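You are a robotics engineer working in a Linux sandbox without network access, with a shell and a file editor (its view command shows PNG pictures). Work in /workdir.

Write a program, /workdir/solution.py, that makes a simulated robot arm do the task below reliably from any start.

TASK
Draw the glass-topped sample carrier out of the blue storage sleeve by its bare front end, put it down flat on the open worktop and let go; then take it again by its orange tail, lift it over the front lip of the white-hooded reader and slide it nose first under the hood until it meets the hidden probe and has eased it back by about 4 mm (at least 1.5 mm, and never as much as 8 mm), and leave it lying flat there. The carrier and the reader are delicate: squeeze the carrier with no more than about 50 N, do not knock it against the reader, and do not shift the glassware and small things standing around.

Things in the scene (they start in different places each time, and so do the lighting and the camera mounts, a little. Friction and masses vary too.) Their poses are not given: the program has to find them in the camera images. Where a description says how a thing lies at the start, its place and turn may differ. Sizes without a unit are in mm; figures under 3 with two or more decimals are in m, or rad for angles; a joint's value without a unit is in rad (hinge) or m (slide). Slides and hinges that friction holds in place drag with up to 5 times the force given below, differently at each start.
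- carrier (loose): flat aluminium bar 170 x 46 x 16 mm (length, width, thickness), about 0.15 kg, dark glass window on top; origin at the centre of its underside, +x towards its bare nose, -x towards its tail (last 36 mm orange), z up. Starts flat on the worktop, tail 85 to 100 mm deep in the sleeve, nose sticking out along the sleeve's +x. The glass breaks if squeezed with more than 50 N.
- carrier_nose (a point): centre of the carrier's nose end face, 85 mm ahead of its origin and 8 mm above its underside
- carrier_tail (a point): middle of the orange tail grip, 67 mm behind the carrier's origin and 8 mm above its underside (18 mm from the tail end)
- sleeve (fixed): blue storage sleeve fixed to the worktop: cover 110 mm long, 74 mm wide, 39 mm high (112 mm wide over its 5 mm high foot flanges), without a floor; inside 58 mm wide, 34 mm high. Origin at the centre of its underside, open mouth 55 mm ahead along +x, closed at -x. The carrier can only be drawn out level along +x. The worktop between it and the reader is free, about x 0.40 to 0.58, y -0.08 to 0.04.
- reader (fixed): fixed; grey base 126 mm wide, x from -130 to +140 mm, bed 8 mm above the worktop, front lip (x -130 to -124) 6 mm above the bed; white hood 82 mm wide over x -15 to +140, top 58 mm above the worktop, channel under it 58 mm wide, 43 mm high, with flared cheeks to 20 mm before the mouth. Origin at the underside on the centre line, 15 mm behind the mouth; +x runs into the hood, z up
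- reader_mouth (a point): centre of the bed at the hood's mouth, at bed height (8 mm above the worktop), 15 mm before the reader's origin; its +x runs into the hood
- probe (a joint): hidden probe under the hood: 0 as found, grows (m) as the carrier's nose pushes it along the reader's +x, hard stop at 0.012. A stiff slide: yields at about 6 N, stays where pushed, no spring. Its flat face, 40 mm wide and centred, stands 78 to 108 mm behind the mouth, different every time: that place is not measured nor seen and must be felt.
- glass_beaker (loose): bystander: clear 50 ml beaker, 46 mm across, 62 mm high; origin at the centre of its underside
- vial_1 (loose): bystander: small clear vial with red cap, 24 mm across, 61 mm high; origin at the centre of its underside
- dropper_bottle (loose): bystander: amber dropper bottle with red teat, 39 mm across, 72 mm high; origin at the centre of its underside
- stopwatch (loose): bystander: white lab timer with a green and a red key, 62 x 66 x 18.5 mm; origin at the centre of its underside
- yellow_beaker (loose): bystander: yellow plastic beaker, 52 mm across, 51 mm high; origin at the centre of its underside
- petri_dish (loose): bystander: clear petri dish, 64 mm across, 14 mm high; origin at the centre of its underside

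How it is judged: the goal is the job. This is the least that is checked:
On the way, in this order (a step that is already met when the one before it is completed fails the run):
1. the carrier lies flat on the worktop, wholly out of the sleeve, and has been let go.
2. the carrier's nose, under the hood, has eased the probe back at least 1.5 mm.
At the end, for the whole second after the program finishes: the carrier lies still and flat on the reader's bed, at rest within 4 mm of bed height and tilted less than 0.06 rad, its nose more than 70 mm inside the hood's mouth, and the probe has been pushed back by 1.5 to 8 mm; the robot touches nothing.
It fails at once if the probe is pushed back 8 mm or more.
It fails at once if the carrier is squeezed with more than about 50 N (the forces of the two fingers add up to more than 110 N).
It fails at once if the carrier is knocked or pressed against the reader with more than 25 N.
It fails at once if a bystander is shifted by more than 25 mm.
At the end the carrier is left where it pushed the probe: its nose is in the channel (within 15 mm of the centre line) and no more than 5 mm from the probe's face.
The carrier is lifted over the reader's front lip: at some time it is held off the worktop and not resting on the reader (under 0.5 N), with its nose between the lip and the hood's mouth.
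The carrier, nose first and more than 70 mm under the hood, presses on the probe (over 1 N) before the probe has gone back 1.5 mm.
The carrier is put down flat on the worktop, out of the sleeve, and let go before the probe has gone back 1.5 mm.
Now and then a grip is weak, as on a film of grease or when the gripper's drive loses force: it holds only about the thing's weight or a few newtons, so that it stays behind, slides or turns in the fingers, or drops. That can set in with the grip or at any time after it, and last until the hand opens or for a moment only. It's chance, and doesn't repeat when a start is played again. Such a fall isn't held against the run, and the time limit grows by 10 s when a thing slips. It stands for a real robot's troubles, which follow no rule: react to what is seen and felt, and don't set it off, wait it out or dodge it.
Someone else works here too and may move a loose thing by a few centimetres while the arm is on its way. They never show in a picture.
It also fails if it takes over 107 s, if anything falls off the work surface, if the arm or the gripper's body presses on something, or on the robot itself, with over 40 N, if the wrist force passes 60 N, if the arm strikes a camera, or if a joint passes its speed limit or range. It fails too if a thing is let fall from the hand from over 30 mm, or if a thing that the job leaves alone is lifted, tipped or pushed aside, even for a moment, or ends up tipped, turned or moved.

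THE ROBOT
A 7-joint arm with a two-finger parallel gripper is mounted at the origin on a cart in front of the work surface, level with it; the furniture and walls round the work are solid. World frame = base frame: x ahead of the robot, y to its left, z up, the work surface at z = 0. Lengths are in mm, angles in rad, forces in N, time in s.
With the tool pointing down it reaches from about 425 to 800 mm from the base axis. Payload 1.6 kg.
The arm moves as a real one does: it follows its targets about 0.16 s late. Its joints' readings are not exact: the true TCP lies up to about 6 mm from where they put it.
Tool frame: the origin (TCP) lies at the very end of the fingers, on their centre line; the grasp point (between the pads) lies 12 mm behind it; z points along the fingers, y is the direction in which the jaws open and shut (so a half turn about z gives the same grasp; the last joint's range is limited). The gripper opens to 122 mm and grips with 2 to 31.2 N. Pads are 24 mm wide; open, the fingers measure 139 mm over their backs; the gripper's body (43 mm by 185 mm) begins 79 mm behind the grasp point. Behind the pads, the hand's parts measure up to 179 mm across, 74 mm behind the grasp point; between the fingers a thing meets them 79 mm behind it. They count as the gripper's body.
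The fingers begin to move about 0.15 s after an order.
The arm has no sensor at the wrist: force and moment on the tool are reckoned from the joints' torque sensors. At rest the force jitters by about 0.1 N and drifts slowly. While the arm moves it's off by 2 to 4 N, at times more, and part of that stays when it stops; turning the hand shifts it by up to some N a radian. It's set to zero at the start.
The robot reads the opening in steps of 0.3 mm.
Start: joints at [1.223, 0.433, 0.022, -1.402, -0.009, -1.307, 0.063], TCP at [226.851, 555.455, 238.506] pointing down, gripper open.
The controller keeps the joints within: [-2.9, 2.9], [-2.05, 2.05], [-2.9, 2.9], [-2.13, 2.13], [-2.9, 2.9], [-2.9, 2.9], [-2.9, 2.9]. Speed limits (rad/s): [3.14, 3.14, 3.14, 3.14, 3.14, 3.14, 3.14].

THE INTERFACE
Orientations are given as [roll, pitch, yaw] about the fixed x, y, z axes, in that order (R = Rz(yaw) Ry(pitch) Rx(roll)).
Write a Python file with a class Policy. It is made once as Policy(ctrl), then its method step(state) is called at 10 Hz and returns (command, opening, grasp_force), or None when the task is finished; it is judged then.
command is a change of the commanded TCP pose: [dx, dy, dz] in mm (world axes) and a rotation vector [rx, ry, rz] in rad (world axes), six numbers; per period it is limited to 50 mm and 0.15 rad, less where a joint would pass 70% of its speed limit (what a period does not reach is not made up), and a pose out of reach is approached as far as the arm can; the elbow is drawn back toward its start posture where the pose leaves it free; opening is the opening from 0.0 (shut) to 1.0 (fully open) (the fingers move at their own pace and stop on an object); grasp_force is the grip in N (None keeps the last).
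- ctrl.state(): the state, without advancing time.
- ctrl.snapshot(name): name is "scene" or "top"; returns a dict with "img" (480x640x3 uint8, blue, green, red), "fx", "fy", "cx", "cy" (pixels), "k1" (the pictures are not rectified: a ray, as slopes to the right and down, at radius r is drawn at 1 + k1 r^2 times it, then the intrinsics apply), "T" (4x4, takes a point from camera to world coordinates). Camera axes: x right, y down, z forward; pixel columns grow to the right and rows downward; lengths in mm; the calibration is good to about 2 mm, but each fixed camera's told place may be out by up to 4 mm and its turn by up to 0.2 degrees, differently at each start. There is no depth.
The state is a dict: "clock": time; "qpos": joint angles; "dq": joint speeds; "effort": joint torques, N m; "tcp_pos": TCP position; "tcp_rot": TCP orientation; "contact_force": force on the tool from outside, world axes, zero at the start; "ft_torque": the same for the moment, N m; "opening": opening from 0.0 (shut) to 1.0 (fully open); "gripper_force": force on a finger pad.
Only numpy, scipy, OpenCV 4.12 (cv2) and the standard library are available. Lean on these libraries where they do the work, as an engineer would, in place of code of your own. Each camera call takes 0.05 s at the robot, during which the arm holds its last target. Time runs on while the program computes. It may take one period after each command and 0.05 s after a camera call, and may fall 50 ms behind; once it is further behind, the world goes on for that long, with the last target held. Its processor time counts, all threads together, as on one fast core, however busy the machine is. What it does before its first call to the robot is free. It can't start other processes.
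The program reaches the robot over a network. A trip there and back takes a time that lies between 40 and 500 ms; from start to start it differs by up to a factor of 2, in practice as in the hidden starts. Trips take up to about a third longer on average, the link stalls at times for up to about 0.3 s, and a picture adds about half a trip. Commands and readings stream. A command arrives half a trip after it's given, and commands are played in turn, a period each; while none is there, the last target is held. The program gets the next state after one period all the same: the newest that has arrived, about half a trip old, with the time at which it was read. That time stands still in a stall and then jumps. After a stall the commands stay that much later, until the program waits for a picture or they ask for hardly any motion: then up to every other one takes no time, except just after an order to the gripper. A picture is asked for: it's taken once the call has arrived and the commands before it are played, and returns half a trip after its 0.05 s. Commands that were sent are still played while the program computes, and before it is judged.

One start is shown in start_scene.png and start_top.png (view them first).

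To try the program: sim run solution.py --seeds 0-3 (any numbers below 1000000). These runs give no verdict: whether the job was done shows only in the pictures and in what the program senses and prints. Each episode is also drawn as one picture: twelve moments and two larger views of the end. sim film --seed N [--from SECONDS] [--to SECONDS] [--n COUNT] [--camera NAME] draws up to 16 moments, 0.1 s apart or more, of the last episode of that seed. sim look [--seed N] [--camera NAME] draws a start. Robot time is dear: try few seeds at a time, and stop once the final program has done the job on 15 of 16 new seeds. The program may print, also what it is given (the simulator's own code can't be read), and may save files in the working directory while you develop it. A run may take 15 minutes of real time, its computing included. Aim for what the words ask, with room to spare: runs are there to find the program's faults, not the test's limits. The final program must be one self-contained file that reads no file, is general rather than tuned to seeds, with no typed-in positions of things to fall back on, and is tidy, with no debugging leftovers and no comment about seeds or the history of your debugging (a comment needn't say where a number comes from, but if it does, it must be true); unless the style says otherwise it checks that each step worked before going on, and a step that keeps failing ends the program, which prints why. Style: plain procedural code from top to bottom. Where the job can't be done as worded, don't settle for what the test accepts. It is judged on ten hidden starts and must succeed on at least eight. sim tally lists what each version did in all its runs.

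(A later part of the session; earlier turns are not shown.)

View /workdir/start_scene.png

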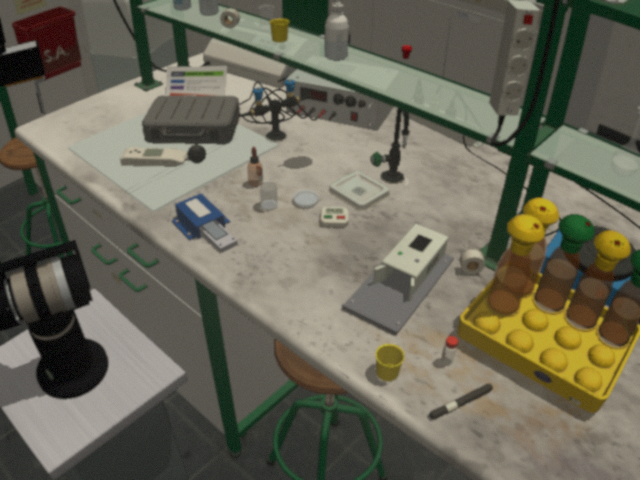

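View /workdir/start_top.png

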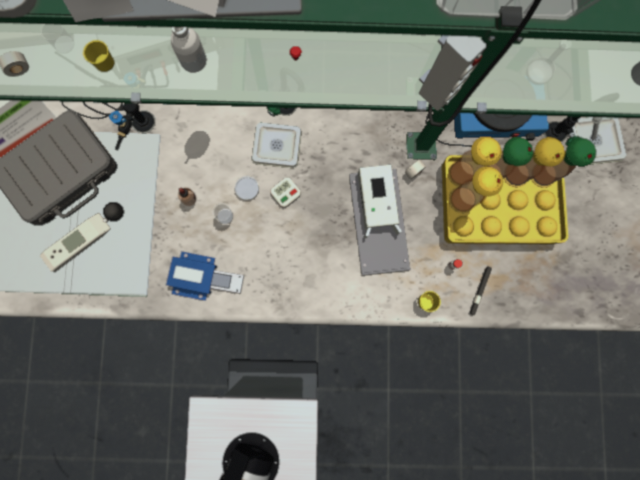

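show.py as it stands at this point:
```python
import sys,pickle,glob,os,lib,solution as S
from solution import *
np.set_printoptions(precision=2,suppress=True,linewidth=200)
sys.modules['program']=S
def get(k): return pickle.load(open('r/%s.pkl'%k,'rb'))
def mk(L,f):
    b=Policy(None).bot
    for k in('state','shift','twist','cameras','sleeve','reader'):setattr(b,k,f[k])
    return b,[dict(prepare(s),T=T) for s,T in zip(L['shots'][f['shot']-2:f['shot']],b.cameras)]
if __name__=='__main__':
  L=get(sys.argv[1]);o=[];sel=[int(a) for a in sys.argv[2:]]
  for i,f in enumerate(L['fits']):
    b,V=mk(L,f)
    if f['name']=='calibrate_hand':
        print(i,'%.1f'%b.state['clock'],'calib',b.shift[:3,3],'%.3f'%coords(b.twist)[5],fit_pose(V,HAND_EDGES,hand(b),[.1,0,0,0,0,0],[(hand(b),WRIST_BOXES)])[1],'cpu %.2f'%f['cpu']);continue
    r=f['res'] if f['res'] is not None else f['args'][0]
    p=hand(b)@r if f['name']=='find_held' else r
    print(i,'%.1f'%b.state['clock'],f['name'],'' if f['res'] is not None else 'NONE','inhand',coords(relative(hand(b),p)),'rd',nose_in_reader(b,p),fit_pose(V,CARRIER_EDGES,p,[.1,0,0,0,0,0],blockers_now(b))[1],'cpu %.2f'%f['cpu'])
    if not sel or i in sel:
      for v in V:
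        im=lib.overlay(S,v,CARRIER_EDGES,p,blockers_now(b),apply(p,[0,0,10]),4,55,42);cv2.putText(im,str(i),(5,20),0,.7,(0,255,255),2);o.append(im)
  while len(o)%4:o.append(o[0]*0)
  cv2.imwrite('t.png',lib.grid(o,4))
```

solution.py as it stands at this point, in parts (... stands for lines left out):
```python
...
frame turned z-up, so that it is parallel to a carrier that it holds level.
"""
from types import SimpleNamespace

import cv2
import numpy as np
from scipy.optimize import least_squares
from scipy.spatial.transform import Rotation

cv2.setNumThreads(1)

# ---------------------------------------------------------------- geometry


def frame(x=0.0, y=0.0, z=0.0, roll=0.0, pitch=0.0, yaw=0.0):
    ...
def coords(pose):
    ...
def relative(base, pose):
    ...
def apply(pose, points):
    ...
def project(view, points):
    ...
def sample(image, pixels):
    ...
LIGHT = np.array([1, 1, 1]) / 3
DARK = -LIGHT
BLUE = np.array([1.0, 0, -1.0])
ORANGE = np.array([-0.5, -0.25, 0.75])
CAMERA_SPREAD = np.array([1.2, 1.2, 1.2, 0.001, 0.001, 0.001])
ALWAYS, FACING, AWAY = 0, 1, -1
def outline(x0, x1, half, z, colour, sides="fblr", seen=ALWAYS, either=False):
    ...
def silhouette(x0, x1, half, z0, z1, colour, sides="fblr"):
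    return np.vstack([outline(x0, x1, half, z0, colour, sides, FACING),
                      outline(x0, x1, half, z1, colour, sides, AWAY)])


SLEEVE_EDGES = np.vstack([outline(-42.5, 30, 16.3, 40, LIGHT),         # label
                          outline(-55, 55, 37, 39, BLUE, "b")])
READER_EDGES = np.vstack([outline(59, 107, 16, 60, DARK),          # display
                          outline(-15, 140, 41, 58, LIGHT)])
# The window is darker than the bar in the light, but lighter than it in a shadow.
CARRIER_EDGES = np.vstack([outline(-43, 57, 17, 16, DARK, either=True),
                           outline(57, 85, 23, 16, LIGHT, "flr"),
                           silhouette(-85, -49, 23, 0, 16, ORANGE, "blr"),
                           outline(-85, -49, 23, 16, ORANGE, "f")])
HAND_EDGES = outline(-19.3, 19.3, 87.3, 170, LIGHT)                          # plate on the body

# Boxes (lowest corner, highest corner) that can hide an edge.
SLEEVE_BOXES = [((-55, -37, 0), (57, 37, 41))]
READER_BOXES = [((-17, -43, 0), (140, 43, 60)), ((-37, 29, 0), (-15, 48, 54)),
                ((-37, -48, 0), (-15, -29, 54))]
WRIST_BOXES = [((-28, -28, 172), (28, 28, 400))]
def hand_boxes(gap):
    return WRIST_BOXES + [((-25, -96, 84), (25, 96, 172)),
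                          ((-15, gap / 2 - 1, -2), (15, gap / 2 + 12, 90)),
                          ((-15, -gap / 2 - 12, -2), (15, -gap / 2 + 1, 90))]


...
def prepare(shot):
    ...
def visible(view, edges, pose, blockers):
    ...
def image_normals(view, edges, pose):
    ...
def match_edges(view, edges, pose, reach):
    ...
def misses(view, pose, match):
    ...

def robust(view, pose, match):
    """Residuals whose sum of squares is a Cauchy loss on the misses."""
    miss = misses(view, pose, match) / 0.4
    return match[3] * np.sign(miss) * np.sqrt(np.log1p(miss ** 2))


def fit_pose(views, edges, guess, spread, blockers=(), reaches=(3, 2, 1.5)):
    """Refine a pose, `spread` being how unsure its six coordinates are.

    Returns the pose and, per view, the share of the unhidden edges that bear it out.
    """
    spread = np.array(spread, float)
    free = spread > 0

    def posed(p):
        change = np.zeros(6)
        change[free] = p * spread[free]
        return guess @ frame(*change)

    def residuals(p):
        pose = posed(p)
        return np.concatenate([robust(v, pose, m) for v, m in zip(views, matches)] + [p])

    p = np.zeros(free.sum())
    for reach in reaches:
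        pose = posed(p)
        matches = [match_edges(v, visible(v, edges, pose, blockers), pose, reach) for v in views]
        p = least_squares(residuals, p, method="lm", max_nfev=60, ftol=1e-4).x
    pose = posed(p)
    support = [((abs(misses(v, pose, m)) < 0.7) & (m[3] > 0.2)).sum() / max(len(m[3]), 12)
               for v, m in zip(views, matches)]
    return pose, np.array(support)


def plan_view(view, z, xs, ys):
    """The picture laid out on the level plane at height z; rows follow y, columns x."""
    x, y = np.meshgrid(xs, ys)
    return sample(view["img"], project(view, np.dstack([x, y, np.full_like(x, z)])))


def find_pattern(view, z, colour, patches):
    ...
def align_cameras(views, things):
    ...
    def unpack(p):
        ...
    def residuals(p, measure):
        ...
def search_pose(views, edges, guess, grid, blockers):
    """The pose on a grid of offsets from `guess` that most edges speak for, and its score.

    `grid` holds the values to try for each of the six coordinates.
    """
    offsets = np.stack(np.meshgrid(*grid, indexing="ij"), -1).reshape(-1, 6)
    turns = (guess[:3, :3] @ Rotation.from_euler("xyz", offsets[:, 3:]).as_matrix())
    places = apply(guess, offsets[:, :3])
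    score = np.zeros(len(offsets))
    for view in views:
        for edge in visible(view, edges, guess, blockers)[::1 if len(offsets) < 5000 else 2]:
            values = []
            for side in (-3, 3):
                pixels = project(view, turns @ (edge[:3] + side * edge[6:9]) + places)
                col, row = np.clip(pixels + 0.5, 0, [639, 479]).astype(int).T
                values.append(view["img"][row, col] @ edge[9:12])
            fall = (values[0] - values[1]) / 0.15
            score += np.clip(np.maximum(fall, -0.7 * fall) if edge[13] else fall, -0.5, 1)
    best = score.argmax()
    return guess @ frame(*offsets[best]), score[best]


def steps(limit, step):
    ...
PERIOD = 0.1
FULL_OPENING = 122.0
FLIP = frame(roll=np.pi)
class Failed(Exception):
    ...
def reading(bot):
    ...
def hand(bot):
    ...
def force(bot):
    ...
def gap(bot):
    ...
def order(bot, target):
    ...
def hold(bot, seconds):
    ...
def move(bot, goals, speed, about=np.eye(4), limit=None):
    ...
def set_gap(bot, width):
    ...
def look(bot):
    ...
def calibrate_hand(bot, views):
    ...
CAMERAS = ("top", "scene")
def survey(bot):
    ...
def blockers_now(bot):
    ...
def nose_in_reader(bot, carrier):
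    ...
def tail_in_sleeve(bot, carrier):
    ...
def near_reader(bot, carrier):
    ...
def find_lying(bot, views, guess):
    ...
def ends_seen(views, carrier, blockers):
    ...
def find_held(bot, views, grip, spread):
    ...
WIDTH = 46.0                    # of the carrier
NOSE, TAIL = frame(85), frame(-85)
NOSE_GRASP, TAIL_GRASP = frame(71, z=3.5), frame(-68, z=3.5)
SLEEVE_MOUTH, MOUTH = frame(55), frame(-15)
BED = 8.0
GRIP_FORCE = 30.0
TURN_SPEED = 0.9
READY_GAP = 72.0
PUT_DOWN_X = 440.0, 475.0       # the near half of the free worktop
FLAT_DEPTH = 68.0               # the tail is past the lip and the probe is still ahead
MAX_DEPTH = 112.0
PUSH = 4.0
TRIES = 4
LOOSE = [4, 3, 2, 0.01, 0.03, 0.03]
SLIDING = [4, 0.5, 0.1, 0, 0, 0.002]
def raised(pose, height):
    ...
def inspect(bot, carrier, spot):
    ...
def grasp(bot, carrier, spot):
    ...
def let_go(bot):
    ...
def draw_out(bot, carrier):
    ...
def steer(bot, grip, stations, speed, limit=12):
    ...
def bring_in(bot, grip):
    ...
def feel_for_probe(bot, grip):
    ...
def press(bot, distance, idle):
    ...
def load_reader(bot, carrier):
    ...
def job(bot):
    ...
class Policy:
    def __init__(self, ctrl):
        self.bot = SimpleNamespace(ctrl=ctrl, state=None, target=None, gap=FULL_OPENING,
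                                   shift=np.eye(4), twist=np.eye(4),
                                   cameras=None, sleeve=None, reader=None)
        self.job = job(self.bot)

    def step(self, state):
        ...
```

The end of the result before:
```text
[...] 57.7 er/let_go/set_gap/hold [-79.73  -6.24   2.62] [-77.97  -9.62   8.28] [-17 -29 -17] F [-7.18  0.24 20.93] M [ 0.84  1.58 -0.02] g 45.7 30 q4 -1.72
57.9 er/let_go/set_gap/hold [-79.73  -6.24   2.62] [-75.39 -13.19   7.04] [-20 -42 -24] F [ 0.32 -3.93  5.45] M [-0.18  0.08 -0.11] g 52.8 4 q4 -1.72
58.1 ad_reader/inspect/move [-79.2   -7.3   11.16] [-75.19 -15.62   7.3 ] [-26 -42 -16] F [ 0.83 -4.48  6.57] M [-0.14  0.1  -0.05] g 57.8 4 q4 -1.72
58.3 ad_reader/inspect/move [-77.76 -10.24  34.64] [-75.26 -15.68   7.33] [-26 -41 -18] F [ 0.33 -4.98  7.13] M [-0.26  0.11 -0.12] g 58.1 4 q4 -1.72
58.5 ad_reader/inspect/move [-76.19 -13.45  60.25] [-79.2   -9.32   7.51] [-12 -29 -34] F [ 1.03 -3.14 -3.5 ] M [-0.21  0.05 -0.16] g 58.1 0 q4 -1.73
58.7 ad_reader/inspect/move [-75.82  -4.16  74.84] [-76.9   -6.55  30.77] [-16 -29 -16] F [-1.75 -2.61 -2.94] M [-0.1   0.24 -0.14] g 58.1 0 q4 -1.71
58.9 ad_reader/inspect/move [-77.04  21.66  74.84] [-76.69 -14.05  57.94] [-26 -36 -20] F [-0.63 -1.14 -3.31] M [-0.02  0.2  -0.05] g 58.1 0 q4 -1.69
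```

```bash
cd /workdir; cat > kin.py <<'E'
from show import *
L1=pickle.load(open('exp1.pkl','rb'))[0];L2=get('3596_1419')['log']
A=(L1+L2)[::4]
Q=np.array([l['qpos'] for l in A]);P=np.array([l['tcp_pos'] for l in A]);R=Rotation.from_euler('xyz',[l['tcp_rot'] for l in A])
def fk(p,Q,jac=False):
    T=np.tile(np.eye(4),(len(Q),1,1));ax=[];og=[]
    for i in range(7):
        w=W[i];o=p[3*i:3*i+3]
        ax.append(T[:,:3,:3]@w);og.append(T[:,:3,:3]@o+T[:,:3,3])
        E=np.tile(np.eye(4),(len(Q),1,1));E[:,:3,:3]=Rotation.from_rotvec(Q[:,i:i+1]*w).as_matrix();E[:,:3,3]=o-E[:,:3,:3]@o
        T=T@E
    T=T@frame(*p[21:27])
    if jac: return T,np.stack([np.c_[np.cross(a,T[:,:3,3]-o)/1000,a] for a,o in zip(ax,og)],-1)
    return T
import itertools
best=None
for sg in itertools.product([1,-1],repeat=6):
    W=np.array([[0,0,1],[0,sg[0],0],[0,0,sg[1]],[0,sg[2],0],[0,0,sg[3]],[0,sg[4],0],[0,0,sg[5]]],float)
    T=fk(np.zeros(27),Q[::5]);M=Rotation.from_matrix(T[:,:3,:3]).inv()*R[::5];e=(M*M.mean().inv()).magnitude().max()
    if best is None or e<best[0]:best=(e,W,M.mean().as_euler('xyz'))
print(best);W=best[1]
p=np.zeros(27);p[24:]=best[2]
def res(x):
    p[:24]=x;return np.r_[(fk(p,Q)[:,:3,3]-P).ravel(),x*1e-4]
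r=least_squares(res,np.zeros(24));p[:24]=r.x;print(p[:24].reshape(-1,3),np.abs(r.fun).max())
pickle.dump((W,p),open('kin.pkl','wb'))
# compliance from loaded segments
X=[];Y=[]
def err(l):
    T=frame(*l['tcp_pos'],*l['tcp_rot'])@FLIP
    return np.r_[(T[:3,3]-l['target'][:3,3])/1000,Rotation.from_matrix(T[:3,:3]@l['target'][:3,:3].T).as_rotvec()]
a=[l for l in L2 if 46.5<l['clock']<47][0];b=[l for l in L2 if 52.8<l['clock']<53.1][0]
J=fk(p,np.array([b['qpos']]),True)[1][0]
print('dtau',b['effort']-a['effort'],'dq',(b['qpos']-a['qpos'])*1000)
F=b['contact_force']-a['contact_force'];M=b['ft_torque']-a['ft_torque']
for h in(0,.17,.2):print(h,-J.T@np.r_[F,M+np.cross([0,0,h],F)])
print('err',(err(b)-err(a))*1000, 'dq min-norm',np.linalg.pinv(J)@(err(b)-err(a))*1000,'null',np.linalg.svd(J)[2][-1])
E
python3 kin.py
```

```text
(np.float64(6.476365072118965e-16), array([[ 0.,  0.,  1.],
       [ 0.,  1.,  0.],
       [ 0.,  0.,  1.],
       [ 0., -1.,  0.],
       [ 0.,  0.,  1.],
       [ 0., -1.,  0.],
       [ 0.,  0.,  1.]]), array([ 0.  ,  0.  , -3.14]))
[[  -0.     -0.      0.  ]
 [   0.      0.    203.98]
 [   0.     64.71    0.  ]
 [   0.     -0.    695.87]
 [  -0.      1.73    0.  ]
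 [   0.      0.   1101.08]
 [   0.    -32.97   -0.  ]
 [   0.    -32.97 1406.77]] 0.14067658522566368
dtau [-0.27  2.68  1.22  4.32 -0.21  2.79  0.21] dq [  3.9   12.23  -2.68  22.84  -3.98 -36.03   4.03]
0 [ 0.16  1.45  1.1   6.07 -0.19  5.48  0.16]
0.17 [ 0.16  3.48  1.15  4.04 -0.19  3.45  0.14]
0.2 [ 0.16  3.84  1.16  3.69 -0.19  3.1   0.13]
err [-12.53   0.5   -0.29   6.67  24.91   0.64] dq min-norm [ -3.25  -4.17  -3.73 -10.8   -3.3  -18.73  -4.93] null [-0.41 -0.11  0.6  -0.12 -0.51  0.02  0.42]
```

```bash
cd /workdir; cat >> kin.py <<'E'
for K in([600,600,400,400,160,160,80],[800,800,500,390,100,160,60],[1000,700,700,390,60,160,60]):
  C=J@np.diag(1/np.array(K,float))@J.T*1000
  for yaw in(-.25,0,.15):
    Rz=frame(yaw=yaw)[:3,:3];u=C@np.r_[Rz[:,0],0,0,0];print(K,yaw,u[:3]@Rz,u[3:]@Rz)
  print('zz',C[2,2])
E
python3 kin.py | tail -12
```

```text
[600, 600, 400, 400, 160, 160, 80] -0.25 [1.58 0.15 0.57] [-0.32 -3.64  0.56]
[600, 600, 400, 400, 160, 160, 80] 0 [1.66 0.15 0.49] [-0.69 -3.39  0.82]
[600, 600, 400, 400, 160, 160, 80] 0.15 [1.7  0.14 0.43] [-0.83 -3.16  0.95]
zz 0.7947969979770381
[800, 800, 500, 390, 100, 160, 60] -0.25 [1.56 0.08 0.53] [-0.32 -3.6   0.39]
[800, 800, 500, 390, 100, 160, 60] 0 [1.6  0.07 0.46] [-0.58 -3.39  0.39]
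[800, 800, 500, 390, 100, 160, 60] 0.15 [1.62 0.06 0.4 ] [-0.68 -3.22  0.38]
zz 0.6579829587097009
[1000, 700, 700, 390, 60, 160, 60] -0.25 [1.55 0.02 0.56] [-0.3  -3.64  0.19]
[1000, 700, 700, 390, 60, 160, 60] 0 [1.56 0.04 0.48] [-0.39 -3.53 -0.16]
[1000, 700, 700, 390, 60, 160, 60] 0.15 [1.58 0.05 0.41] [-0.41 -3.45 -0.36]
zz 0.7215156683693177
```

```bash
cd /workdir; cat > t4.py <<'E'
from show import *
def texture(V,x,y,r=24):
    g=lambda v,h:cv2.GaussianBlur(plan_view(v,0,x+np.arange(-h,h+1.),y+np.arange(-h,h+1.))@LIGHT.astype(np.float32),(0,0),2)
    hp=lambda a:a-cv2.GaussianBlur(a,(0,0),7)
    a=hp(g(V[0],r+10))[10:-10,10:-10];b=hp(g(V[1],r+18))[10:-10,10:-10]
    s=cv2.matchTemplate(b,a,cv2.TM_CCOEFF_NORMED);_,m,_,(c,rr)=cv2.minMaxLoc(s)
    return (c-8,rr-8) if m>.7 else None
pts=[(x,y) for x in(390,450,530) for y in(20,-50,-120,-200,-270)]
Z={p:[] for p in pts}
for i,d in enumerate(lib.load()):
    c=SimpleNamespace(snapshot=lambda n:d[n][0]);b=Policy(c).bot;b.state=d['state']
    survey(b);V=[dict(prepare(d[n][0]),T=T) for n,T in zip(CAMERAS,b.cameras)]
    for p in pts:
        r=texture(V,*p)
        if r:Z[p].append(r)
    if i==3:print([(p,texture(V,*p)) for p in pts])
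for p in pts:
    if Z[p]:print(p,len(Z[p]),np.median(Z[p],0),np.std(Z[p],0))
E
python3 t4.py
```

```text
[((390, 20), (1, 0)), ((390, -50), (1, 1)), ((390, -120), (1, 1)), ((390, -200), (1, 1)), ((390, -270), (1, 1)), ((450, 20), (0, 1)), ((450, -50), (1, 1)), ((450, -120), (1, 1)), ((450, -200), (3, 4)), ((450, -270), (2, 0)), ((530, 20), (0, 1)), ((530, -50), (1, 1)), ((530, -120), (1, 1)), ((530, -200), (1, 3)), ((530, -270), None)]
(390, 20) 38 [1. 1.] [0.98 1.09]
(390, -50) 40 [1. 1.] [0.47 0.5 ]
(390, -120) 38 [1. 1.] [0.36 0.62]
(390, -200) 38 [1. 1.] [0.53 0.6 ]
(390, -270) 40 [1. 1.] [0.64 0.7 ]
(450, 20) 29 [1. 1.] [0.91 2.15]
(450, -50) 39 [1. 1.] [0.42 0.38]
(450, -120) 39 [1. 1.] [0.58 0.71]
(450, -200) 39 [2. 2.] [1.65 2.56]
(450, -270) 38 [2. 2.] [1.51 2.39]
(530, 20) 39 [1. 1.] [0.53 0.72]
(530, -50) 40 [1. 1.] [1.   1.02]
(530, -120) 40 [1. 1.] [1.17 1.52]
(530, -200) 26 [1. 3.] [3.15 2.48]
(530, -270) 23 [5. 4.] [2.38 2.65]
```

```bash
cd /workdir; python3 - <<'E'
s=open('vision.py').read()
s=s.replace('outline(-43, 57, 17, 16, DARK','outline(-31, 57, 17, 16, DARK').replace('87.3, 170,','87.3, 171,')
s=s.replace('(-15, gap / 2 - 1, -2)','(-15, gap / 2 + 1, -2)').replace('(15, -gap / 2 + 1, 90)','(15, -gap / 2 - 1, 90)')
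s=s.replace('''blockers=(), reaches=(3, 2, 1.5)):
    """Refine a pose, `spread` being how unsure its six coordinates are.

    Returns the pose and, per view, the share of the unhidden edges that bear it out.
''','''blockers=(), reaches=(3, 2, 1.5), pivot=np.eye(4)):
    """Refine a pose, `spread` being how unsure its six coordinates are at `pivot`.
''').replace('''at `pivot`.
    """''','''at `pivot`."""''')
s=s.replace('return guess @ frame(*change)','return guess @ pivot @ frame(*change) @ np.linalg.inv(pivot)')
a=s.index('    pose = posed(p)\n    support');b=s.index('def plan_view')
s=s[:a]+'''    return posed(p)


def support(views, edges, pose, blockers=()):
    """Per view, how many edge pieces bear a pose out, and how many should be in sight."""
    counts = []
    for view in views:
        match = match_edges(view, visible(view, edges, pose, blockers), pose, 1.5)
        counts.append((np.sum((abs(misses(view, pose, match)) < 0.7) & (match[3] > 0.2)), len(match[3])))
    return np.array(counts).T


'''+s[b:]
s=s.replace('from scipy.spatial.transform','from scipy.spatial import ConvexHull\nfrom scipy.spatial.transform')
open('vision.py','w').write(s)

s=open('motion.py').read()
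head=s[:s.index('def move(')].replace(", and its score.",".").replace("    best = score.argmax()\n    return guess @ frame(*offsets[best]), score[best]","    return guess @ frame(*offsets[score.argmax()])")
body='''def dropped(bot):
    """Whether the shut fingers have lost the carrier."""
    return bot.gap < WIDTH and gap(bot) < WIDTH - 4


def move(bot, goals, speed, about=np.eye(4), limit=None):
    """Take the frame `about`, fixed in the hand, smoothly through the poses `goals`.

    With a `limit`, stops and returns False if the force on the tool changes by more
    than that or the carrier is dropped.
    """
    points = np.array([coords(p) for p in [bot.shift @ bot.target @ bot.twist @ about, *goals]])
    points[:, 5] = np.unwrap(points[:, 5])
    legs = np.diff(points, axis=0)
    spans = np.maximum(np.linalg.norm(legs[:, :3], axis=1) / speed,
                       np.linalg.norm(legs[:, 3:], axis=1) / TURN_SPEED)
    times = np.r_[0, np.cumsum(spans + 1e-3)]
    pace = np.convolve(np.ones(int(times[-1] / PERIOD) + 1), np.hanning(6 if speed < 150 else 9)[1:-1])
    rest = force(bot)
    for t in np.cumsum(pace) / pace.sum() * times[-1]:
        if limit and (np.linalg.norm(force(bot) - rest) > limit or dropped(bot)):
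            yield order(bot, reading(bot))
            return False
        pose = frame(*[np.interp(t, times, axis) for axis in points.T])
        yield order(bot, relative(bot.shift, pose) @ np.linalg.inv(bot.twist @ about))
    return True


def set_gap(bot, width):
    """Open or shut the fingers gently and wait until they have stopped."""
    for between in np.linspace(bot.gap, width, int(abs(width - bot.gap) / 6) + 2)[1:]:
        bot.gap = between
        yield order(bot, bot.target)
    yield from hold(bot, 0.3)
    for _ in range(10):
        squeezing = width < WIDTH and bot.state["gripper_force"] > 0.6 * GRIP_FORCE
        if squeezing or abs(gap(bot) - width) < 1.5:
            break
        yield order(bot, bot.target)


def look(bot):
    """Let the arm settle and take a picture with each camera."""
    yield from hold(bot, 0.3)
    shots = [bot.ctrl.snapshot(name) for name in CAMERAS]
    bot.state = bot.ctrl.state()
    return [dict(prepare(shot), T=pose) for shot, pose in zip(shots, bot.cameras)]


def calibrate_hand(bot, views):
    """Learn from the pictures how far the joints' readings are out at this place."""
    told = reading(bot)
    blockers = [(hand(bot), WRIST_BOXES)]
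    grid = [steps(8, 2), steps(8, 2), steps(6, 2), [0], [0], [0]]
    guess = search_pose(views, HAND_EDGES, hand(bot), grid, blockers)
    seen = fit_pose(views, HAND_EDGES, guess, [3, 3, 3, 0, 0, 0.015], blockers)
    hits, _ = support(views, HAND_EDGES, seen, blockers)
    shift = seen[:3, 3] - told[:3, 3]
    if hits.min() >= 12 and np.linalg.norm(shift) < 16:
        bot.shift = frame(*shift)
        bot.twist = frame(yaw=coords(relative(told, seen))[5])
    # The commanded pose is only known by its changes, so a lasting error is ours.
    if np.linalg.norm(told[:3, 3] - bot.target[:3, 3]) > 1.5:
        bot.target[:3, 3] = told[:3, 3]


# ---------------------------------------------------------------- finding things

CAMERAS = ("top", "scene")


def survey(bot):
    """Find the sleeve, the reader and the carrier while the arm is out of the way."""
    views = [prepare(bot.ctrl.snapshot(name)) for name in CAMERAS]
    sleeve = find_pattern(views[0], 39, BLUE, [(-70, 70, 70, 0), (-35, 55, 56, 1),
                                               (-55, 55, 37, 1), (-42, 30, 16, 0)])
    reader = find_pattern(views[0], 58, LIGHT, [(-30, 140, 56, 0.4), (-15, 140, 41, 1),
                                                (59, 107, 16, -1)])
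    things = []
    for name, edges, guess in ("sleeve", SLEEVE_EDGES, sleeve), ("reader", READER_EDGES, reader):
        above = fit_pose(views[:1], edges, guess, [5, 5, 0, 0, 0, 0.1], reaches=(4, 3, 2))
        aside = fit_pose(views[1:], edges, above, [8, 8, 0, 0, 0, 0.02], reaches=(7, 4, 2))
        for view, pose in zip(views, (above, aside)):
            if support([view], edges, pose)[0, 0] < 0.4 * len(edges):
                raise Failed(f"the {name} was not found in both pictures")
        things.append((edges, [above, aside]))
    bot.cameras, (bot.sleeve, bot.reader) = align_cameras(views, things)
    views = [dict(view, T=pose) for view, pose in zip(views, bot.cameras)]
    return find_lying(bot, views, bot.sleeve @ frame(47))


def blockers_now(bot):
    return [(bot.sleeve, SLEEVE_BOXES), (bot.reader, READER_BOXES), (hand(bot), hand_boxes(gap(bot)))]


def nose_in_reader(bot, carrier):
    """Coordinates of the nose's lower edge, x being its depth behind the hood's mouth."""
    return coords(relative(bot.reader @ MOUTH, carrier @ NOSE))


def tail_in_sleeve(bot, carrier):
    """Coordinates of the tail's lower edge, x being how far it is clear of the sleeve's mouth."""
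    return coords(relative(bot.sleeve @ SLEEVE_MOUTH, carrier @ TAIL))


def resting(bot, carrier):
    """The pose in which the carrier would lie there, on the worktop, the bed or the lip."""
    x, y, _, _, _, yaw = coords(carrier)
    flat = frame(x, y, yaw=yaw)
    along = np.linspace(-85, 85, 86)
    under = apply(relative(bot.reader, flat), [[(a, b, 0) for b in (-20, 0, 20)] for a in along])
    on_base = (under[..., 0] > -130) & (abs(under[..., 1]) < 63)
    ground = (on_base * np.where(under[..., 0] < -124, LIP, BED)).max(1)
    # It lies on the side of the ground's convex hull that is under its middle.
    sides = ConvexHull(np.vstack([np.c_[along, ground], [0, -1]])).equations
    a, b, c = min(sides[sides[:, 1] > 0.5], key=lambda side: -side[2] / side[1])
    return flat @ frame(z=-c / b, pitch=np.arctan2(a, b))


def borne_out(views, carrier, blockers):
    """How well the pictures bear the carrier's pose out, 0 to 1.

    The cross edges are counted apart, as the long ones fit a carrier that has slid too.
    """
    shares = []
    for edges, least in (CARRIER_EDGES, 16), (CARRIER_EDGES[CARRIER_EDGES[:, 6] != 0], 8):
        hits, shown = support(views, edges, carrier, blockers)
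        shares.append(max(hits.sum() / max(shown.sum(), least), hits[1] / max(shown[1], least)))
    return min(shares)


def find_lying(bot, views, guess):
    """Pose of the carrier at rest, somewhere about `guess` or back in the sleeve."""
    guess = resting(bot, guess)
    blockers = blockers_now(bot)
    near = [steps(45, 2.5), steps(8, 2), [0], [0], [0], steps(0.08, 0.04)]
    trials = [(guess, near)]
    if tail_in_sleeve(bot, guess)[0] < 40:
        trials += [(bot.sleeve @ frame(x), near) for x in (45, 85, 125)]
    level = frame(*guess[:2, 3], yaw=coords(guess)[5])
    wide = [steps(60, 4), steps(54, 3), [0], [0], [0], steps(0.56, 0.07)]
    trials += [(level, wide)]
    if abs(nose_in_reader(bot, guess)[1]) < 150:
        trials += [(level @ frame(z=z, pitch=pitch), wide) for z, pitch in ((12, 0.04), (11, -0.13))]
    best = 0, None
    for start, grid in trials:
        pose = search_pose(views, CARRIER_EDGES, start, grid, blockers)
        for reaches in (4, 3), (2, 1.5):
            pose = fit_pose(views, CARRIER_EDGES, resting(bot, pose), [4, 4, 0, 0, 0, 0.05], blockers, reaches)
        best = max(best, (borne_out(views, pose, blockers), pose), key=lambda found: found[0])
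        if best[0] > 0.6:
            break
    if best[0] < 0.35:
        raise Failed("the carrier was not found")
    return resting(bot, best[1])


def find_held(bot, views, grip):
    """The pose in the hand of the carrier held by its tail, or None if it has slipped badly.

    The height at the fingers is left to the joints, which know it better than the cameras.
    Under the hood only the tail shows, and only its slide in the fingers can be measured.
    """
    if dropped(bot):
        return None
    blockers = blockers_now(bot)
    guess = hand(bot) @ grip
    hooded = nose_in_reader(bot, guess)[0] > 10
    if hooded:
        grid, spread = [steps(12, 1), [0], [0], [0], [0], [0]], [4, 0, 0, 0, 0, 0]
    else:
        grid, spread = [steps(12, 2), steps(4.5, 1.5), [0], [0], [0], [0]], [4, 3, 0, 0, 0.04, 0.03]
    guess = search_pose(views[hooded:], CARRIER_EDGES, guess, grid, blockers)
    pose = fit_pose(views[hooded:], CARRIER_EDGES, guess, spread, blockers, pivot=TAIL_GRASP)
    seen = relative(hand(bot), pose)
    slide, _, _, _, droop, _ = coords(seen @ TAIL_GRASP)
    if borne_out(views, pose, blockers) < 0.35 or abs(slide) > 9 or abs(droop) > 0.065:
        return None
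    return seen


# ---------------------------------------------------------------- the steps of the job

WIDTH = 46.0                    # of the carrier
NOSE, TAIL = frame(85), frame(-85)
NOSE_GRASP, TAIL_GRASP = frame(71, z=3.5), frame(-68, z=3.5)
SLEEVE_MOUTH, MOUTH = frame(55), frame(-15)
BED, LIP = 8.0, 14.0
GRIP_FORCE = 30.0
TURN_SPEED = 0.9
READY_GAP = 72.0
PUT_DOWN_X = 440.0, 475.0       # the near half of the free worktop
CARRY, ENTRY, SKIM = 27.0, 23.0, BED + 4
FLAT_DEPTH = 67.0               # the tail is past the lip and the probe is still ahead
MAX_DEPTH = 113.0
PUSH = 4.0
TRIES = 4
# The arm is soft. For a level push, each mm by which the command leads the hand
# must come with this much rise (mm) and pitch (rad).
LEAN = np.array([1, 0, 0.3, 0, -0.0021, 0])


def raised(pose, height):
    return frame(z=height) @ pose


def inspect(bot, carrier, spot):
    """Bring the open hand near `spot` without hiding the carrier, and find the carrier afresh."""
    x, y, z, _, _, yaw = coords(resting(bot, carrier) @ spot)
    goal = frame(x, y + (90 if spot is NOSE_GRASP else 45), z + 60, yaw=yaw)
    if hand(bot)[2, 3] > 150:
        bot.gap = READY_GAP
        yield from move(bot, [raised(goal, 60), goal], 280)
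    else:
        yield from move(bot, [raised(hand(bot), max(goal[2, 3] - hand(bot)[2, 3], 0)), goal], 140)
    views = yield from look(bot)
    calibrate_hand(bot, views)
    return find_lying(bot, views, carrier)


def grasp(bot, carrier, spot):
    """Take the lying carrier at `spot`; returns its pose in the hand, or None on a miss."""
    goal = carrier @ spot
    bot.gap = READY_GAP if nose_in_reader(bot, carrier)[0] < 60 else READY_GAP - 6
    height = hand(bot)[2, 3] - goal[2, 3]
    yield from move(bot, [raised(goal, height - 8), raised(goal, 20)], 110)
    yield from hold(bot, 0.2)
    if (yield from move(bot, [goal], 15, limit=8)):
        yield from hold(bot, 0.2)
        yield from set_gap(bot, WIDTH - 10)
        if abs(gap(bot) - WIDTH) < 3:
            miss = coords(relative(goal, hand(bot)))
            return frame(-miss[0], 0, -miss[2]) @ np.linalg.inv(spot)
    print("the grasp missed")
    return None


def let_go(bot):
    """Open the fingers a little, so that they can be lifted clear."""
    yield from hold(bot, 0.3)
    if dropped(bot):
        yield from move(bot, [raised(hand(bot), 20)], 60)
    yield from set_gap(bot, max(WIDTH + 12, bot.gap))


def draw_out(bot, carrier):
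    """Draw the carrier from the sleeve by its nose and leave it on the open worktop."""
    mouth = bot.sleeve @ SLEEVE_MOUTH
    x, _, _, _, _, yaw = coords(mouth @ frame(25))
    straight = x + 170 * np.cos(yaw)
    swing = np.clip((np.clip(straight, *PUT_DOWN_X) - straight) / (-170 * np.sin(yaw)), -0.55, 0.55)
    # The less of the tail is inside, the more the nose may swing toward the put-down place.
    stations = [(out, np.clip(swing, -most, most))
                for out, most in ((-75, 0), (-35, 0), (-15, 0.14), (0, 0.33), (22, 1))]
    for _ in range(TRIES):
        carrier = yield from inspect(bot, carrier, NOSE_GRASP)
        start, _, _, _, _, turned = tail_in_sleeve(bot, carrier)
        if start < -40:
            carrier = carrier @ NOSE_GRASP @ frame(yaw=-turned) @ np.linalg.inv(NOSE_GRASP)
        grip = yield from grasp(bot, carrier, NOSE_GRASP)
        if grip is not None:
            path = [mouth @ frame(out, z=2, yaw=turn) for out, turn in stations if out > start + 5]
            yield from move(bot, path + [mouth @ frame(25, yaw=swing)], 45, grip @ TAIL, limit=14)
        if grip is None or dropped(bot):
            yield from let_go(bot)
            print("the carrier stayed behind; taking it again")
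            continue
        yield from let_go(bot)
        carrier = yield from inspect(bot, hand(bot) @ grip, TAIL_GRASP)
        if tail_in_sleeve(bot, carrier)[0] > 5:
            return carrier
        print("the carrier is not clear of the sleeve; taking it again")
    raise Failed("the carrier could not be drawn out of the sleeve")


def steer(bot, grip, stations, speed):
    """Take the held carrier's nose through (depth, side, height, yaw) stations.

    Returns whether it got there without meeting anything or being dropped.
    """
    goals = [bot.reader @ MOUTH @ frame(x, y, z, yaw=yaw) for x, y, z, yaw in stations]
    return (yield from move(bot, goals, speed, grip @ NOSE, limit=11))


def steer_and_check(bot, grip, stations, speed):
    """Steer, then look; returns the carrier's pose in the hand, or None if all is not well."""
    if grip is None or not (yield from steer(bot, grip, stations, speed)):
        return None
    views = yield from look(bot)
    return find_held(bot, views, grip)


def bring_in(bot, grip):
    """Carry the carrier over the lip and under the hood to just short of the probe.

    Starts from wherever it was picked up. Returns its pose in the hand, or None if it was lost.
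    """
    depth, side, height, _, _, yaw = nose_in_reader(bot, hand(bot) @ grip)
    in_line = abs(side) < 20 and abs(yaw) < 0.3
    if in_line and depth > FLAT_DEPTH - 4:
        return (yield from steer_and_check(bot, grip, [(max(depth - 8, FLAT_DEPTH), 0, SKIM, 0)], 12))
    if in_line and depth > -18:
        grip = yield from steer_and_check(bot, grip, [(depth, 0, ENTRY, 0)], 15)
    else:
        grip = yield from steer_and_check(bot, grip, [(depth, side, max(CARRY, height + 8), yaw)], 50)
        if side > 140:
            grip = yield from steer_and_check(bot, grip, [(-65, 110, CARRY, -1.3)], 110)
        turn = [(-52, 10, CARRY, -0.9)] if side > 60 else []
        grip = yield from steer_and_check(bot, grip, turn + [(-34, 0, CARRY, -0.15), (-16, 0, ENTRY, 0)], 90)
    for _ in range(TRIES):
        if grip is None:
            return None
        depth, side, _, _, _, yaw = nose_in_reader(bot, hand(bot) @ grip)
        if abs(side) < 3.5 and abs(yaw) < 0.03:
            break
        grip = yield from steer_and_check(bot, grip, [(depth, 0, ENTRY, 0)], 20)
    else:
        raise Failed("the carrier could not be lined up with the hood")
    if not (yield from steer(bot, grip, [(depth + 3, 0, ENTRY, 0), (FLAT_DEPTH - 2, 0, ENTRY - 2, 0)], 28)):
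        return None
    return (yield from steer_and_check(bot, grip, [(FLAT_DEPTH, 0, SKIM, 0)], 12))


def start_stroke(bot):
    """A straight, level stroke of the hand along the reader from where it is commanded now."""
    line = frame(*bot.target[:3, 3], yaw=coords(bot.reader)[5])
    return SimpleNamespace(line=line, attitude=relative(line, bot.target), ordered=0.0,
                           trim=np.zeros(6), clock=None)


def strayed(bot, stroke):
    """The hand's coordinates on the stroke: how far along it is, and how far off in the rest."""
    return coords(relative(stroke.line, reading(bot)) @ np.linalg.inv(stroke.attitude))


def advance(bot, stroke, speed):
    """One period of the stroke, leaning into the load; it waits while no new reading comes."""
    if bot.state["clock"] == stroke.clock:
        return order(bot, bot.target)
    stroke.clock = bot.state["clock"]
    stroke.ordered += speed * PERIOD
    place = strayed(bot, stroke)
    stroke.trim[1:] -= 0.06 * place[1:]
    lead = max(stroke.ordered - place[0] - 2, 0)
    offset = stroke.trim + LEAN * lead
    return order(bot, stroke.line @ frame(stroke.ordered, *offset[1:]) @ stroke.attitude)


def load_on(bot):
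    """The force that resists the hand along the reader, with the sensor's bias."""
    return -force(bot) @ bot.reader[:3, 0]


def feel_for_probe(bot, grip, stroke):
    """Creep forward until the nose is stopped. Returns the idle load, or None if it never is."""
    loads, leads = [], []
    while nose_in_reader(bot, hand(bot) @ grip)[0] < MAX_DEPTH and not dropped(bot):
        loads.append(load_on(bot))
        leads.append(stroke.ordered - strayed(bot, stroke)[0])
        idle = np.median(loads[:max(len(loads) - 12, 6)])
        held_back = leads[-1] > 4 and leads[-1] - min(leads[-12:]) > 1.2
        if loads[-1] - idle > (2.8 if held_back else 4.5) or leads[-1] > 12:
            return idle
        yield advance(bot, stroke, 3.5)
    return None


def press(bot, stroke, goal, idle):
    """Push on until the hand is `goal` along the stroke, then take the load off.

    Returns how far along it got.
    """
    start = strayed(bot, stroke)[0]
    for _ in range(200):
        along = strayed(bot, stroke)[0]
        if along > goal - 0.9 or load_on(bot) - idle > MAX_LOAD:
            break
        yield advance(bot, stroke, 4.0 if along < start + 0.7 else 2.0)
    furthest = along
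    slack = stroke.line @ frame(along - 0.5) @ stroke.attitude
    for _ in range(8):
        yield order(bot, slack)
        furthest = max(furthest, strayed(bot, stroke)[0])
    return furthest


def ease_probe(bot, grip):
    """Find the probe by feel and push it back to PUSH from where it was first met.

    Returns the carrier's pose in the hand, or None if the grip gave way before that.
    """
    stroke = start_stroke(bot)
    idle = yield from feel_for_probe(bot, grip, stroke)
    views = yield from look(bot)
    before = find_held(bot, views, grip)
    if before is None or abs(before[0, 3] - grip[0, 3]) > 2:
        return None
    if idle is None:
        raise Failed("no probe was felt under the hood")
    contact = bot.contact = strayed(bot, stroke)[0]
    face = nose_in_reader(bot, hand(bot) @ before)[0]
    if bot.first_face is None:
        bot.first_face = face
    pushed = face - bot.first_face
    goal = contact + (PUSH - pushed if pushed < PUSH - 1.2 else 0)
    furthest = yield from press(bot, stroke, goal, idle)
    views = yield from look(bot)
    after = find_held(bot, views, before)
    if after is None:
        return None
    slip = before[0, 3] - after[0, 3]
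    pushed += furthest - contact - slip
    bot.face = bot.first_face + pushed
    print(f"probe met {bot.first_face:.1f} mm in and pushed back {pushed:.1f} mm (slip {slip:.1f} mm)")
    return after if pushed > PUSH - 1.5 else None


def set_down(bot, grip):
    """Lower the tail to where the carrier would rest, and let go."""
    if not dropped(bot):
        drop = (resting(bot, hand(bot) @ grip) @ np.linalg.inv(grip))[2, 3] - hand(bot)[2, 3]
        yield from move(bot, [raised(hand(bot), min(drop, 0))], 15, limit=8)
    yield from let_go(bot)


def load_reader(bot, carrier):
    """Take the carrier by its tail, slide it into the reader and leave it at the probe."""
    for _ in range(TRIES):
        grip = taken = yield from grasp(bot, carrier, TAIL_GRASP)
        if taken is None:
            yield from let_go(bot)
        else:
            grip = yield from bring_in(bot, grip)
            if grip is not None:
                grip = yield from ease_probe(bot, grip)
            if grip is not None:
                break
            print("the carrier slipped or met something; taking it again")
            carrier = hand(bot) @ taken
            yield from set_down(bot, taken)
        carrier = yield from inspect(bot, carrier, TAIL_GRASP)
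    else:
        raise Failed("the carrier could not be brought to the probe")
    yield from steer(bot, grip, [(bot.face - 1, 0, BED, 0)], 8)
    yield from hold(bot, 0.3)
    yield from let_go(bot)
    carrier = yield from inspect(bot, hand(bot) @ grip, TAIL_GRASP)
    print("final", nose_in_reader(bot, carrier), bot.face)


'''
tail=s[s.index('def job('):].replace("reader=None)","reader=None, first_face=None)")
open('motion.py','w').write(head+body.replace('TRIES = 4','MAX_LOAD = 32.0\nTRIES = 4')+tail)
s=open('show.py').read()
s=s.replace("fit_pose(V,HAND_EDGES,hand(b),[.1,0,0,0,0,0],[(hand(b),WRIST_BOXES)])[1]","support(V,HAND_EDGES,hand(b),[(hand(b),WRIST_BOXES)]).T.ravel()").replace("fit_pose(V,CARRIER_EDGES,p,[.1,0,0,0,0,0],blockers_now(b))[1]","support(V,CARRIER_EDGES,p,blockers_now(b)).T.ravel(),'%.2f'%borne_out(V,p,blockers_now(b))")
open('show.py','w').write(s)
E
cat > b.sh <<'E'
cat vision.py motion.py > solution.py; cat solution.py harness.py > dev.py
E
sh b.sh; sim run dev.py --seeds 3;python3 show.py 3596_1419
```

View /workdir/t.png

```text
seed 3: ran (24.82 s, 0.67 s of it while the program computed)
  peaks (forces smoothed over 0.04 s; joint_speed as a share of its limit): {'wrist_N': 2.55, 'joint_speed': 0.33}
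  printed:
    Traceback (most recent call last):
      File "/workdir/dev.py", line 836, in step
        try:r=_P.step(s,st)
              ~~~~~~~^^^^^^
      File "/workdir/dev.py", line 806, in step
        return next(self.job, None)
      File "/workdir/dev.py", line 792, in job
        yield from load_reader(bot, carrier)
      File "/workdir/dev.py", line 769, in load_reader
        grip = yield from bring_in(bot, grip)
               ^^^^^^^^^^^^^^^^^^^^^^^^^^^^^^
      File "/workdir/dev.py", line 641, in bring_in
        grip = yield from steer_and_check(bot, grip, [(depth, side, max(CARRY, height + 8), yaw)], 50)
               ^^^^^^^^^^^^^^^^^^^^^^^^^^^^^^^^^^^^^^^^^^^^^^^^^^^^^^^^^^^^^^^^^^^^^^^^^^^^^^^^^^^^^^^
      File "/workdir/dev.py", line 626, in steer_and_check
        return find_held(bot, views, grip)
      File "/workdir/dev.py", line 820, in g
        try: r=f(bot,views,*a)
               ~^^^^^^^^^^^^^^
      File "/workdir/dev.py", line 508, in find_held
        guess = search_pose(views[hooded:], CARRIER_EDGES, guess, grid, blockers)
                            ~~~~~^^^^^^^^^
    TypeError: slice indices must be integers or None or have an __index__ method
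    
    log 3596_1419
seed 3 drawn, picture: /workdir/pics/film_44_3.png
1 run
0 0.0 find_lying  inhand [-303.44 -341.34 -235.51    0.     -0.     -2.74] rd [-169.06  327.29    0.      0.      0.     -1.51] [23 26 23 26] 0.88 cpu 0.17
1 5.4 calib [-2.31  0.06  0.87] 0.018 [31 39 29 36] cpu 0.05
2 5.4 find_lying  inhand [ 17.48  -0.85 -64.87   0.01  -0.    -0.02] rd [-169.18  327.32    0.      0.      0.     -1.51] [23 26 23 26] 0.88 cpu 0.07
3 17.4 calib [-2.51 -0.85  1.84] 0.020 [29 37 26 35] cpu 0.06
4 17.4 find_lying  inhand [110.02  -2.49 -64.07   0.01  -0.    -0.  ] rd [-149.45  205.5     0.      0.      0.     -1.45] [63 64 58 64] 0.95 cpu 0.12
5 23.4 find_held NONE inhand [67.96 -0.   -3.4  -0.    0.   -0.  ] rd [-149.7   205.49   26.47   -0.01    0.     -1.45] [45 50 17 57] 0.58 cpu 0.00
```

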